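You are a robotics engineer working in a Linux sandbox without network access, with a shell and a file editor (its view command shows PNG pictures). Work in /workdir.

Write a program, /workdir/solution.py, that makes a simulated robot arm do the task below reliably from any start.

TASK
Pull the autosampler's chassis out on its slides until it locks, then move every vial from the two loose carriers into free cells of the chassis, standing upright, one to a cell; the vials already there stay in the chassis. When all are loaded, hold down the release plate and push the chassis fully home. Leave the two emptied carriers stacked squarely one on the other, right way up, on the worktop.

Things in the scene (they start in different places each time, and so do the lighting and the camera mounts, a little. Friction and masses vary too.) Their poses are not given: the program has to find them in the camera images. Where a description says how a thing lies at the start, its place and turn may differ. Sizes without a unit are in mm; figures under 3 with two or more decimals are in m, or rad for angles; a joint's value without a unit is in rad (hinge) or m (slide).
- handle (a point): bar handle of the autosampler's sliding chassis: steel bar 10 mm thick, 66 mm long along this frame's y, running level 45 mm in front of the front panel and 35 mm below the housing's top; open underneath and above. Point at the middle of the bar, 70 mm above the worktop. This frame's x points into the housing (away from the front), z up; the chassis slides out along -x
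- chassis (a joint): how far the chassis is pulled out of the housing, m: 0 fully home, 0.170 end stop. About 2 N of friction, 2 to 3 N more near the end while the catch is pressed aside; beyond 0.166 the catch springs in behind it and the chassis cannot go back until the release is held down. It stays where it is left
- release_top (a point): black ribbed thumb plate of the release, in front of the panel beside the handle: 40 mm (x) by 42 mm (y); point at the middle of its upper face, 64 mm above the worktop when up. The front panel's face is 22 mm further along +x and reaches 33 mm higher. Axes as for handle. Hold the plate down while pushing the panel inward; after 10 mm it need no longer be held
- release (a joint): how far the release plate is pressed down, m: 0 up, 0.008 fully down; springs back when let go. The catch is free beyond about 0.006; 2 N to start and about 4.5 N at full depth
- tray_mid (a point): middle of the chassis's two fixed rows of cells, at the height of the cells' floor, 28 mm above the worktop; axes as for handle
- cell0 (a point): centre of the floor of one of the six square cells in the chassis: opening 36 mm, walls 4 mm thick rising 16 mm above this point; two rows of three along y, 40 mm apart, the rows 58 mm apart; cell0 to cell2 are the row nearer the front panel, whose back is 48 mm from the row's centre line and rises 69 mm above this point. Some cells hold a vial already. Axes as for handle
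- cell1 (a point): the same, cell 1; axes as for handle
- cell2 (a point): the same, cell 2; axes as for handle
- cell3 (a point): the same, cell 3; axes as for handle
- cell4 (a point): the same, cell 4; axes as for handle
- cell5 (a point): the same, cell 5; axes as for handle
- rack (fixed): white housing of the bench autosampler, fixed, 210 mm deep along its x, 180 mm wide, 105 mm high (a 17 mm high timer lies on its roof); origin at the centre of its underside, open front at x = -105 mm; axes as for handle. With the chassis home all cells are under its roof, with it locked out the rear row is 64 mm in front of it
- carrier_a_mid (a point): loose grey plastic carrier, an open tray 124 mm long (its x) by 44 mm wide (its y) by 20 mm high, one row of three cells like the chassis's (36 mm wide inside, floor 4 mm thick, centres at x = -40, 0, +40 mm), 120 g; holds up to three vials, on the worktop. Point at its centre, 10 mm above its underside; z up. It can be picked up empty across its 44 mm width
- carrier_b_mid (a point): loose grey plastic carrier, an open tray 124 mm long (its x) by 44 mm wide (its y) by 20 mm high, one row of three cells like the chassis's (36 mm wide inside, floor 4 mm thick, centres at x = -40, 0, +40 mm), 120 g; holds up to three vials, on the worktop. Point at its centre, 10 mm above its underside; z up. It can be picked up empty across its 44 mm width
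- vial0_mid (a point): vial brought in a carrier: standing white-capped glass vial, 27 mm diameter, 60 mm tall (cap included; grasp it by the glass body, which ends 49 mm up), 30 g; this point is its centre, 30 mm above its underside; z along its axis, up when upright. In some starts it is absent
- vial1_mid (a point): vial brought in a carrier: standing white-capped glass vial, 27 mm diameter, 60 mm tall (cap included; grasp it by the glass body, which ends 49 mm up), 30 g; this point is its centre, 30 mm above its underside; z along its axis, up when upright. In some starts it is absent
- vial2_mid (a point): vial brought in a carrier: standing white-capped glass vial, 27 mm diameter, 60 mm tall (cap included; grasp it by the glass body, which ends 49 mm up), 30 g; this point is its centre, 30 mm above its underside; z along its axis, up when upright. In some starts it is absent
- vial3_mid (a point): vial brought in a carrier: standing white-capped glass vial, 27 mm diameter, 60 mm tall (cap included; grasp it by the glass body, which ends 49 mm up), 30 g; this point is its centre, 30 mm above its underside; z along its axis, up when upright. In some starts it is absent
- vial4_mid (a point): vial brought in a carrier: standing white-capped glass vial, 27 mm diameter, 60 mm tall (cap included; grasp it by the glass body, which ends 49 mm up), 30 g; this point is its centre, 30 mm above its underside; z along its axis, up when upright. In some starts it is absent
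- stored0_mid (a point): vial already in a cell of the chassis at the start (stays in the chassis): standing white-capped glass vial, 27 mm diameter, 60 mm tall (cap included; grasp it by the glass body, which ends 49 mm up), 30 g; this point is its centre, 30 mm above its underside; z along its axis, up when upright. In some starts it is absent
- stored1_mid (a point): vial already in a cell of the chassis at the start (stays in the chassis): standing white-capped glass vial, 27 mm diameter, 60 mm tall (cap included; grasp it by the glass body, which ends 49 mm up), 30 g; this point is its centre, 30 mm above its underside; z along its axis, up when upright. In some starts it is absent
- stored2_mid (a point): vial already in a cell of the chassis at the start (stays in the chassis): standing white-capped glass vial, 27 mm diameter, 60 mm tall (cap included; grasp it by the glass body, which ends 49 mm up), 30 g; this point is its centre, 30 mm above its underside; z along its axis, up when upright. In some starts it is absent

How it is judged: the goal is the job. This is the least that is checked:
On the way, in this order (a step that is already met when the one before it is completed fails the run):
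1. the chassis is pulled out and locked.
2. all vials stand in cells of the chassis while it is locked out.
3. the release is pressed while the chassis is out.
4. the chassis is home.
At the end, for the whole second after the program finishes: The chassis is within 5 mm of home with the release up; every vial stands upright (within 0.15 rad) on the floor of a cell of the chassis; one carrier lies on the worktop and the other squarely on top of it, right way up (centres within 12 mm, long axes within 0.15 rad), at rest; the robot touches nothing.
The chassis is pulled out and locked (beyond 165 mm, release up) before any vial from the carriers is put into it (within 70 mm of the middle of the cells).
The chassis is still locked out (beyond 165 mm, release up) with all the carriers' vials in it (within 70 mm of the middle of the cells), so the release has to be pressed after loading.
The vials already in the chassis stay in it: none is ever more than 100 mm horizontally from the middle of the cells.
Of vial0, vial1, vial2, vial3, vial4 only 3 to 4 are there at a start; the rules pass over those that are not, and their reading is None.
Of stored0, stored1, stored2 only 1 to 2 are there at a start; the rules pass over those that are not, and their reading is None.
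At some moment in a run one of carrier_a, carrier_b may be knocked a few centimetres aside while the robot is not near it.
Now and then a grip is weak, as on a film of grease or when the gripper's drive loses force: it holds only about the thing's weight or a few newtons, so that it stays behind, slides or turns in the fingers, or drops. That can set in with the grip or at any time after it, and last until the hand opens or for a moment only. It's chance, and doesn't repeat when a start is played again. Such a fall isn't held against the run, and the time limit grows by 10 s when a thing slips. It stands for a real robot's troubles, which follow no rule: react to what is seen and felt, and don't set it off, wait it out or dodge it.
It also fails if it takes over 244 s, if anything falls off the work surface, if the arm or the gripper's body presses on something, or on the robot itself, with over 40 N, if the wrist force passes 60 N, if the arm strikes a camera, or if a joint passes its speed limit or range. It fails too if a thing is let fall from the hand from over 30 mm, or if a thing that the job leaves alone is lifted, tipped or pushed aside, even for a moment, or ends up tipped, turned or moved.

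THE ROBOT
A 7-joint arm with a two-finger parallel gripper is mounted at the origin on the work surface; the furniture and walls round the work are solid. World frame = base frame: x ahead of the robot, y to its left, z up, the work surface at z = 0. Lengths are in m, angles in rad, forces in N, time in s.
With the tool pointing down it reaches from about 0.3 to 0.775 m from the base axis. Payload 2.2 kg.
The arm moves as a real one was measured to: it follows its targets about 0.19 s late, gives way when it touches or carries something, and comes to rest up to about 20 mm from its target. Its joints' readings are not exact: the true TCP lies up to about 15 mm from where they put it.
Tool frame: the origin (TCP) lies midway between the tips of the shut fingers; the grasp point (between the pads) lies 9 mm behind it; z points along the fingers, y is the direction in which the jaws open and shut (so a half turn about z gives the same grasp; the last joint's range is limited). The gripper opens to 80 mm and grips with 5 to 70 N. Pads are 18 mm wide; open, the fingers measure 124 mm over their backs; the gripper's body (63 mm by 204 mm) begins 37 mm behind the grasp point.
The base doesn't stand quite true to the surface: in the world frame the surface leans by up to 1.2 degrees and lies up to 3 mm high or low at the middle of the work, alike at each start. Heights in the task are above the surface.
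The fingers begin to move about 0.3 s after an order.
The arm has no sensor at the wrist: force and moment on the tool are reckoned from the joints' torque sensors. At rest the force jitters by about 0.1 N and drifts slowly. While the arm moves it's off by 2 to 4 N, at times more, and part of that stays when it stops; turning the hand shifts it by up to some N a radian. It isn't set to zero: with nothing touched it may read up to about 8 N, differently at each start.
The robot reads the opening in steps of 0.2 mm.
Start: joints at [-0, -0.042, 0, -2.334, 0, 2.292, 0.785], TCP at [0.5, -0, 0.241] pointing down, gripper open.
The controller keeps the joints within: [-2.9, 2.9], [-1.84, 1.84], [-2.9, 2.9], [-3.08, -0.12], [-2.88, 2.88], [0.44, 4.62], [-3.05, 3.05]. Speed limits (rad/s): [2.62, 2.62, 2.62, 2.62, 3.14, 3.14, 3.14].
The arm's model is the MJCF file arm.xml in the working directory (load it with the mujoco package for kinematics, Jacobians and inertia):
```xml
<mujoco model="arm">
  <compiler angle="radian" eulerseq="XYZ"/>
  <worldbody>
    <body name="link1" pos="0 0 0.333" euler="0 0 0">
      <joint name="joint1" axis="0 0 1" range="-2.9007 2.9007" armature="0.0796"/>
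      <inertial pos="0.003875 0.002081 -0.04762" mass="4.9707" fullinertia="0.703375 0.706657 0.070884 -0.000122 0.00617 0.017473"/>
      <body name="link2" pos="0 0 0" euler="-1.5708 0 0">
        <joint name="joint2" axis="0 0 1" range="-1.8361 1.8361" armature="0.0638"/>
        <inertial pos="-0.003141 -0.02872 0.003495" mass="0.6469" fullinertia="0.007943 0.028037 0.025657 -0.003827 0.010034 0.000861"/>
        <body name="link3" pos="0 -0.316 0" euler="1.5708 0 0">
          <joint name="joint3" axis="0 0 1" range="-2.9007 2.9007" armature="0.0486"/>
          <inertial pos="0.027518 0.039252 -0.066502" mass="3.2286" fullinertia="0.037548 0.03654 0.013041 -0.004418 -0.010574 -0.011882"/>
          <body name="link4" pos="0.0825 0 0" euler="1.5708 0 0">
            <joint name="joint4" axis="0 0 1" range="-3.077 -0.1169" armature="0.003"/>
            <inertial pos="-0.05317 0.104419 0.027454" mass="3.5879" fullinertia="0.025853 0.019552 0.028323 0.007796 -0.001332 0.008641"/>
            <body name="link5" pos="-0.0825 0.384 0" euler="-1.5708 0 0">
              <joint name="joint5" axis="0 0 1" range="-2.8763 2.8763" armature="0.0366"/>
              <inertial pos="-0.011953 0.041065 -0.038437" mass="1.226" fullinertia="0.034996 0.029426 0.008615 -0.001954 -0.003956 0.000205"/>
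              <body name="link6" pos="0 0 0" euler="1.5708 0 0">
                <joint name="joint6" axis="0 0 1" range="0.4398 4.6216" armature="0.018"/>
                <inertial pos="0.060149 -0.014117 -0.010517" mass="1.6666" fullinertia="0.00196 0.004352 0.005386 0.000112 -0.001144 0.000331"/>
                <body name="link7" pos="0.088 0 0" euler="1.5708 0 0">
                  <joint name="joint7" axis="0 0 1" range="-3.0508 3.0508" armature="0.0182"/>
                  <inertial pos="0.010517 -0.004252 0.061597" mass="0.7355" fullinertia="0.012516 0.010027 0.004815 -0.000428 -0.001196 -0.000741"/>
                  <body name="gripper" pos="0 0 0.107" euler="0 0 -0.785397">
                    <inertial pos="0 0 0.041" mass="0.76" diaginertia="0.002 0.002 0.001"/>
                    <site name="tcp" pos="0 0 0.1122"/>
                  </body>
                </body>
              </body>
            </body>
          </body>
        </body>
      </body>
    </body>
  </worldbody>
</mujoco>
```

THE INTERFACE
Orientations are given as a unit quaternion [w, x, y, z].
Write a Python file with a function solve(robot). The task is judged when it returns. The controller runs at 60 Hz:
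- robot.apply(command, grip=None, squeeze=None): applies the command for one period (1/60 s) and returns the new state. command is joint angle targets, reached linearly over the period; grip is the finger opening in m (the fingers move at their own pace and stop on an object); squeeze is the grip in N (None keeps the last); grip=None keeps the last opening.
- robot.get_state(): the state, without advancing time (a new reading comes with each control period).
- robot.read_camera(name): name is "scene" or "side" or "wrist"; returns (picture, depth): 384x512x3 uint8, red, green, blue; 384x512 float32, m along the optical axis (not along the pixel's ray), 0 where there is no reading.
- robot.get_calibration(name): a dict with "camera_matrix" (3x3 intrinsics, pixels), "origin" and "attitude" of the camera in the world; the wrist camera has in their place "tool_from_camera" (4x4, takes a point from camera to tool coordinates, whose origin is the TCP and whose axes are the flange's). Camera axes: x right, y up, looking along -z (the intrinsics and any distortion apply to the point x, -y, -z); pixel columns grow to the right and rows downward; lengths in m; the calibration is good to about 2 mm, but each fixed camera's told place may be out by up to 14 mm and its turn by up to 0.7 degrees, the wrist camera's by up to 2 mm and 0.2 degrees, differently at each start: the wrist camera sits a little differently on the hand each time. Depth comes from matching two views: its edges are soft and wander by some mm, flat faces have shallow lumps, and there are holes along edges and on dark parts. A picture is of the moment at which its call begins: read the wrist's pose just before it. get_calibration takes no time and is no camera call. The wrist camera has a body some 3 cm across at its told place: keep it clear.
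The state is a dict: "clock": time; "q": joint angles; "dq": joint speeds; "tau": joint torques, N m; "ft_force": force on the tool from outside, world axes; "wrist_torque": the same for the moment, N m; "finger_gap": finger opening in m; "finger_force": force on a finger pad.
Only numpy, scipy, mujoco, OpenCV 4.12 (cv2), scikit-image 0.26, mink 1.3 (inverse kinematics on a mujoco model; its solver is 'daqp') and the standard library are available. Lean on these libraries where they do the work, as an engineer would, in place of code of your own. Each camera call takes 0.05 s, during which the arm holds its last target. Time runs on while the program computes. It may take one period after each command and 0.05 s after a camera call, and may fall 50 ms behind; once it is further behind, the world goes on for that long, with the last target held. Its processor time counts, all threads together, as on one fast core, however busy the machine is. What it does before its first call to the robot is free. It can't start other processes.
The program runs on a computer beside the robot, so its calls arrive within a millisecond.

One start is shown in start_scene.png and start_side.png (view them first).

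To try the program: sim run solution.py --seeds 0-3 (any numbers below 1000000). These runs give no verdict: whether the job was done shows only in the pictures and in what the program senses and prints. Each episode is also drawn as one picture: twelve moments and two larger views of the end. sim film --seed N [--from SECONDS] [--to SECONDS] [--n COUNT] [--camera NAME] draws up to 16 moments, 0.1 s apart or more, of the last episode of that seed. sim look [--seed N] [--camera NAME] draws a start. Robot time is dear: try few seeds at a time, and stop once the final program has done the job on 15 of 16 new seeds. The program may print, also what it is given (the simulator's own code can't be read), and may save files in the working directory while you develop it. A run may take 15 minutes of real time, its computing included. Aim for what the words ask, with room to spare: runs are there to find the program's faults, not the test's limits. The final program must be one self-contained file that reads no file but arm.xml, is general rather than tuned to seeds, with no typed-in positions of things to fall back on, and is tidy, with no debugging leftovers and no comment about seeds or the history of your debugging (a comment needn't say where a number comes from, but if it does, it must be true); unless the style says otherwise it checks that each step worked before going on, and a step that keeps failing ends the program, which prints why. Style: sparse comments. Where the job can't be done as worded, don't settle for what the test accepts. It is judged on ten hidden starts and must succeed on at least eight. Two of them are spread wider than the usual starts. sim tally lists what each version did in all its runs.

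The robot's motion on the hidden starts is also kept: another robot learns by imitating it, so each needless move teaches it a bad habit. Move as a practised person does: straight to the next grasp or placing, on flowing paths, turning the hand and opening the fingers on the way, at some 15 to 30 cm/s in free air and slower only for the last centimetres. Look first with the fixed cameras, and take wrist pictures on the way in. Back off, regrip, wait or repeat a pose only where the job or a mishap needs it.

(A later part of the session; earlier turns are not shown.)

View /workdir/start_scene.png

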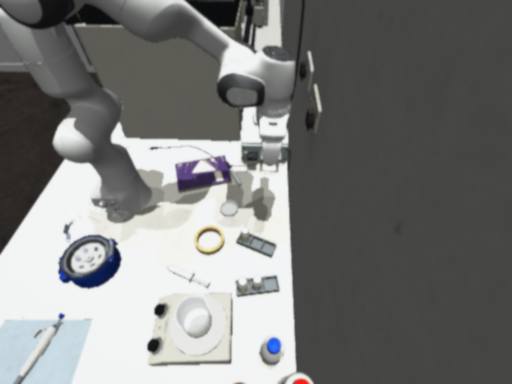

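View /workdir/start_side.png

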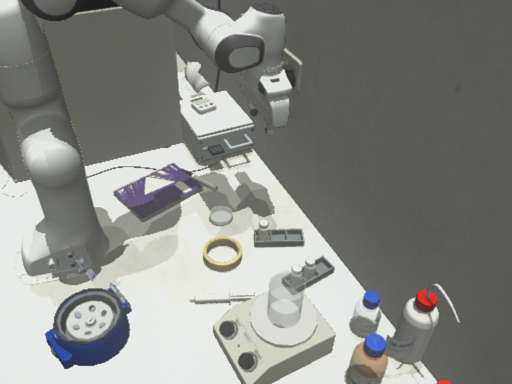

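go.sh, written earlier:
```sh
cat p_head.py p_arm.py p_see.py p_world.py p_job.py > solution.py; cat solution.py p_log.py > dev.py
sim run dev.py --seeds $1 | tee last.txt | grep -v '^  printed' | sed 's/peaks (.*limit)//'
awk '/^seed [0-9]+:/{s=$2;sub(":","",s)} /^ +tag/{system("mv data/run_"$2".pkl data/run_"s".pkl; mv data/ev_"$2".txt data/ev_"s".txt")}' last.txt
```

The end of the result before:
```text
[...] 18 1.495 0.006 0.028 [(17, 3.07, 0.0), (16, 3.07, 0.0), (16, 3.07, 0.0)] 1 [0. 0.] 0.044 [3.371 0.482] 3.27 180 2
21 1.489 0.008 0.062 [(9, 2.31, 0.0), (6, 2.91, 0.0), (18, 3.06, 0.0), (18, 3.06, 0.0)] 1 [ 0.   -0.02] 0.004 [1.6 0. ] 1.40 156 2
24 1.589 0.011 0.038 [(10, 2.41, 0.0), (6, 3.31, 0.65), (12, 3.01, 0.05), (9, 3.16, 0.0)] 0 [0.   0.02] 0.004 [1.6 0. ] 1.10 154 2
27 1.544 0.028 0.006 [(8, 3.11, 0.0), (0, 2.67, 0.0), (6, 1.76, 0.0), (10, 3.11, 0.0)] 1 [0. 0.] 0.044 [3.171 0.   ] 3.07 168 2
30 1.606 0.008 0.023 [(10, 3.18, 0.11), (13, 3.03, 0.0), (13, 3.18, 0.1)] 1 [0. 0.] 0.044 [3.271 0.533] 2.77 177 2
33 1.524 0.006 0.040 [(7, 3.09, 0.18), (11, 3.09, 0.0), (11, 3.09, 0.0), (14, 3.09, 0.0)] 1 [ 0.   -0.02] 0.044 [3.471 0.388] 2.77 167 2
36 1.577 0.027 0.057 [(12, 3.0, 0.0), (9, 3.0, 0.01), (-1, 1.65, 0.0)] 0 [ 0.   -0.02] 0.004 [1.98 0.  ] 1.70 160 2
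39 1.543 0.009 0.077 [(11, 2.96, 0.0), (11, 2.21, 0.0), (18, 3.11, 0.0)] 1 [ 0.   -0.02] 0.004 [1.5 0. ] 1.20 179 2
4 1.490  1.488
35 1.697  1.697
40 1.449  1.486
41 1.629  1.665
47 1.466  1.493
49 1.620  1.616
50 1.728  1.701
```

```bash
cd /workdir; bash go.sh 21,25,27,40,41,42,49,51-55 | grep -v -e tag -e drawn
```

```text
seed 21: ran (42.38 s, 1.58 s of it while the program computed)
  : {'wrist_N': 17.35, 'joint_speed': 0.62}
    12.7 s, trying to load the vials: the vial is not seen standing in its cell
    placed 3 [ 0.6 -0.1 -1.4] 0.006
    placed 4 [ 0.2 -0.  -1.4] 0.027
    placed 5 [ 0.2  0.5 -1.4] 0.024
    36.1 s, trying to load the vials: the hand is blocked
    while backing off: the hand is blocked
    36.3 s, trying to load the vials: the hand is blocked
    37.1 s, trying to load the vials: the hand is blocked
    38.1 s, trying to load the vials: the hand is blocked
    40.1 s, trying to load the vials: there is no room to grip the fallen vial
    Stopped: could not load the vials in 5 tries
seed 25: ran (46.97 s, 1.02 s of it while the program computed)
  : {'wrist_N': 13.01, 'joint_speed': 0.71}
    placed 0 [ 1.1  0.7 -1.5] 0.018
    placed 1 [ 0.9  0.6 -1.1] 0.011
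    placed 2 [ 0.6 -0.8 -1.3] 0.013
    placed 3 [ 0.8  0.5 -1.5] 0.03
    stack 1 [ 0.    -0.02   0.008] 0.004 1.5993215295071792 1.0555004630746083
    stacked [-0.0002  0.0049  0.0198] -0.0032853721404588754
seed 27: ran (44.93 s, 1.84 s of it while the program computed)
  : {'wrist_N': 14.7, 'joint_speed': 0.66}
    placed 1 [ 1.2  0.8 -1.3] 0.019
    placed 2 [ 0.8  1.8 -1.2] 0.03
    30.2 s, trying to load the vials: the vial is not seen standing in its cell
    32.2 s, trying to load the vials: there is no room to grip the fallen vial
    placed 5 [ 0.1 -0.1 -1.3] 0.024
    40.3 s, trying to load the vials: the hand is blocked
    while backing off: the hand is blocked
    40.6 s, trying to load the vials: the hand is blocked
    41.5 s, trying to load the vials: the hand is blocked
    42.4 s, trying to load the vials: the hand is blocked
    43.4 s, trying to load the vials: the hand is blocked
    while backing off: the hand is blocked
    Stopped: could not load the vials in 5 tries
seed 40: ran (44.65 s, 0.87 s of it while the program computed)
  : {'wrist_N': 18.3, 'joint_speed': 0.62}
    placed 0 [ 0.7  0.2 -1. ] 0.009
    placed 1 [ 0.4  0.5 -1. ] 0.016
    placed 2 [ 0.7 -0.6 -1.1] 0.005
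    placed 3 [ 0.  -0.5 -1. ] 0.006
    stack 0 [ 0.    -0.02   0.005] 0.044 2.8470355803024656 2.9732520278025554
    stacked [0.0001 0.     0.0202] -0.007525557363268653
seed 41: ran (37.48 s, 0.75 s of it while the program computed)
  : {'wrist_N': 12.29, 'joint_speed': 0.61}
    placed 1 [ 1.4  0.3 -0.8] 0.006
    placed 2 [ 0.2 -0.2 -1. ] 0.025
    placed 3 [-0.3  2.   1.2] 0.061
    stack 0 [0.    0.    0.005] 0.044 3.5477754880207115 3.1298071630689357
    stacked [-0.0013  0.0004  0.0195] -0.0012618616592232623
seed 42: ran (40.28 s, 0.74 s of it while the program computed)
  : {'wrist_N': 12.83, 'joint_speed': 0.63}
    placed 0 [ 1.   0.9 -1. ] 0.007
    placed 1 [ 0.9  0.2 -1. ] 0.015
    placed 3 [ 0.7  0.2 -1.3] 0.025
    stack 0 [ 0.    -0.02   0.005] 0.044 3.496995678185611 3.5060104593226704
    stacked [-0.0008 -0.0091  0.0199] 0.004161388265277566
    34.3 s, trying to stack the carriers: the carriers are not square
    stack 0 [0.    0.    0.005] 0.044 3.4876344549274165 3.4881278122377983
    stacked [ 0.0012 -0.004   0.0198] -0.017959180887836768
seed 49: ran (42.13 s, 1.72 s of it while the program computed)
  : {'wrist_N': 13.16, 'joint_speed': 0.73}
    placed 0 [ 0.9  0.5 -0.8] 0.022
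    17.5 s, trying to load the vials: the vial is not seen standing in its cell
    placed 3 [ 1.   0.6 -1. ] 0.022
    placed 4 [ 1.3  0.4 -0.8] 0.013
    35.0 s, trying to load the vials: the hand is blocked
    while backing off: the hand is blocked
    35.3 s, trying to load the vials: the hand is blocked
    36.1 s, trying to load the vials: the hand is blocked
    38.2 s, trying to load the vials: there is no room to grip the fallen vial
    40.6 s, trying to load the vials: the hand is blocked
    while backing off: the hand is blocked
    Stopped: could not load the vials in 5 tries
seed 51: ran (41.56 s, 0.66 s of it while the program computed)
  : {'wrist_N': 12.76, 'joint_speed': 0.63}
    placed 0 [ 0.7 -0.6 -1.1] 0.01
    placed 1 [ 0.1  0.4 -1. ] 0.008
    placed 2 [ 1.2  1.2 -1.2] 0.011
    stack 1 [0.    0.    0.005] 0.044 3.4077752182540033 3.299451545771918
    stacked [-0.0012 -0.0107  0.0198] -0.013342787263026734
    35.7 s, trying to stack the carriers: the carriers are not square
    stack 1 [0.    0.    0.005] 0.044 3.293312769039577 3.3104986039280444
    stacked [-0.0006  0.001   0.0199] 0.0016140092442886722
seed 52: ran (41.11 s, 1.66 s of it while the program computed)
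  : {'wrist_N': 17.7, 'joint_speed': 0.62}
    placed 0 [-0.1  0.3 -1.2] 0.005
    placed 1 [-1.5  2.   0.1] 0.073
    24.2 s, trying to load the vials: the vial is not seen standing in its cell
    placed 5 [ 0.1 -0.4 -1.4] 0.006
    34.4 s, trying to load the vials: the hand is blocked
    while backing off: the hand is blocked
    34.6 s, trying to load the vials: the hand is blocked
    36.4 s, trying to load the vials: there is no room to grip the fallen vial
    38.7 s, trying to load the vials: the hand is blocked
    while backing off: the hand is blocked
    39.2 s, trying to load the vials: the hand is blocked
    Stopped: could not load the vials in 5 tries
seed 53: ran (41.5 s, 1.3 s of it while the program computed)
  : {'wrist_N': 12.99, 'joint_speed': 0.62}
    12.4 s, trying to load the vials: the vial is not seen standing in its cell
    placed 3 [ 0.5  0.1 -1.4] 0.02
    27.0 s, trying to load the vials: the vial is not seen standing in its cell
    placed 5 [ 0.5 -0.1 -1.3] 0.023
    36.8 s, trying to load the vials: the hand is blocked
    while backing off: the hand is blocked
    37.0 s, trying to load the vials: the hand is blocked
    37.8 s, trying to load the vials: the hand is blocked
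    38.8 s, trying to load the vials: the hand is blocked
    39.7 s, trying to load the vials: the hand is blocked
    Stopped: could not load the vials in 5 tries
seed 54: ran (44.68 s, 0.84 s of it while the program computed)
  : {'wrist_N': 12.0, 'joint_speed': 0.62}
    placed 1 [ 0.6  0.6 -1.4] 0.01
    placed 2 [-0.2 -0.6 -1.2] 0.025
    placed 3 [ 0.   0.1 -1.2] 0.02
    placed 4 [ 1.1 -0.1 -1.3] 0.005
    stack 1 [ 0.    -0.02   0.005] 0.044 3.2867732679500747 3.1160333211940685
    stacked [-0.0019  0.0005  0.0199] -0.011912713164779598
seed 55: ran (42.11 s, 1.07 s of it while the program computed)
  : {'wrist_N': 18.08, 'joint_speed': 0.61}
    placed 0 [ 1.8 -0.8 -1.4] 0.015
    placed 1 [ 0.6  0.8 -1.5] 0.022
    26.5 s, trying to load the vials: the vial is not seen standing in its cell
    placed 5 [ 1.8  0.9 -1.4] 0.009
    37.3 s, trying to load the vials: the hand is blocked
    while backing off: the hand is blocked
    37.5 s, trying to load the vials: the hand is blocked
    38.4 s, trying to load the vials: the hand is blocked
    39.3 s, trying to load the vials: the hand is blocked
    40.2 s, trying to load the vials: the hand is blocked
    Stopped: could not load the vials in 5 tries
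12 run
```

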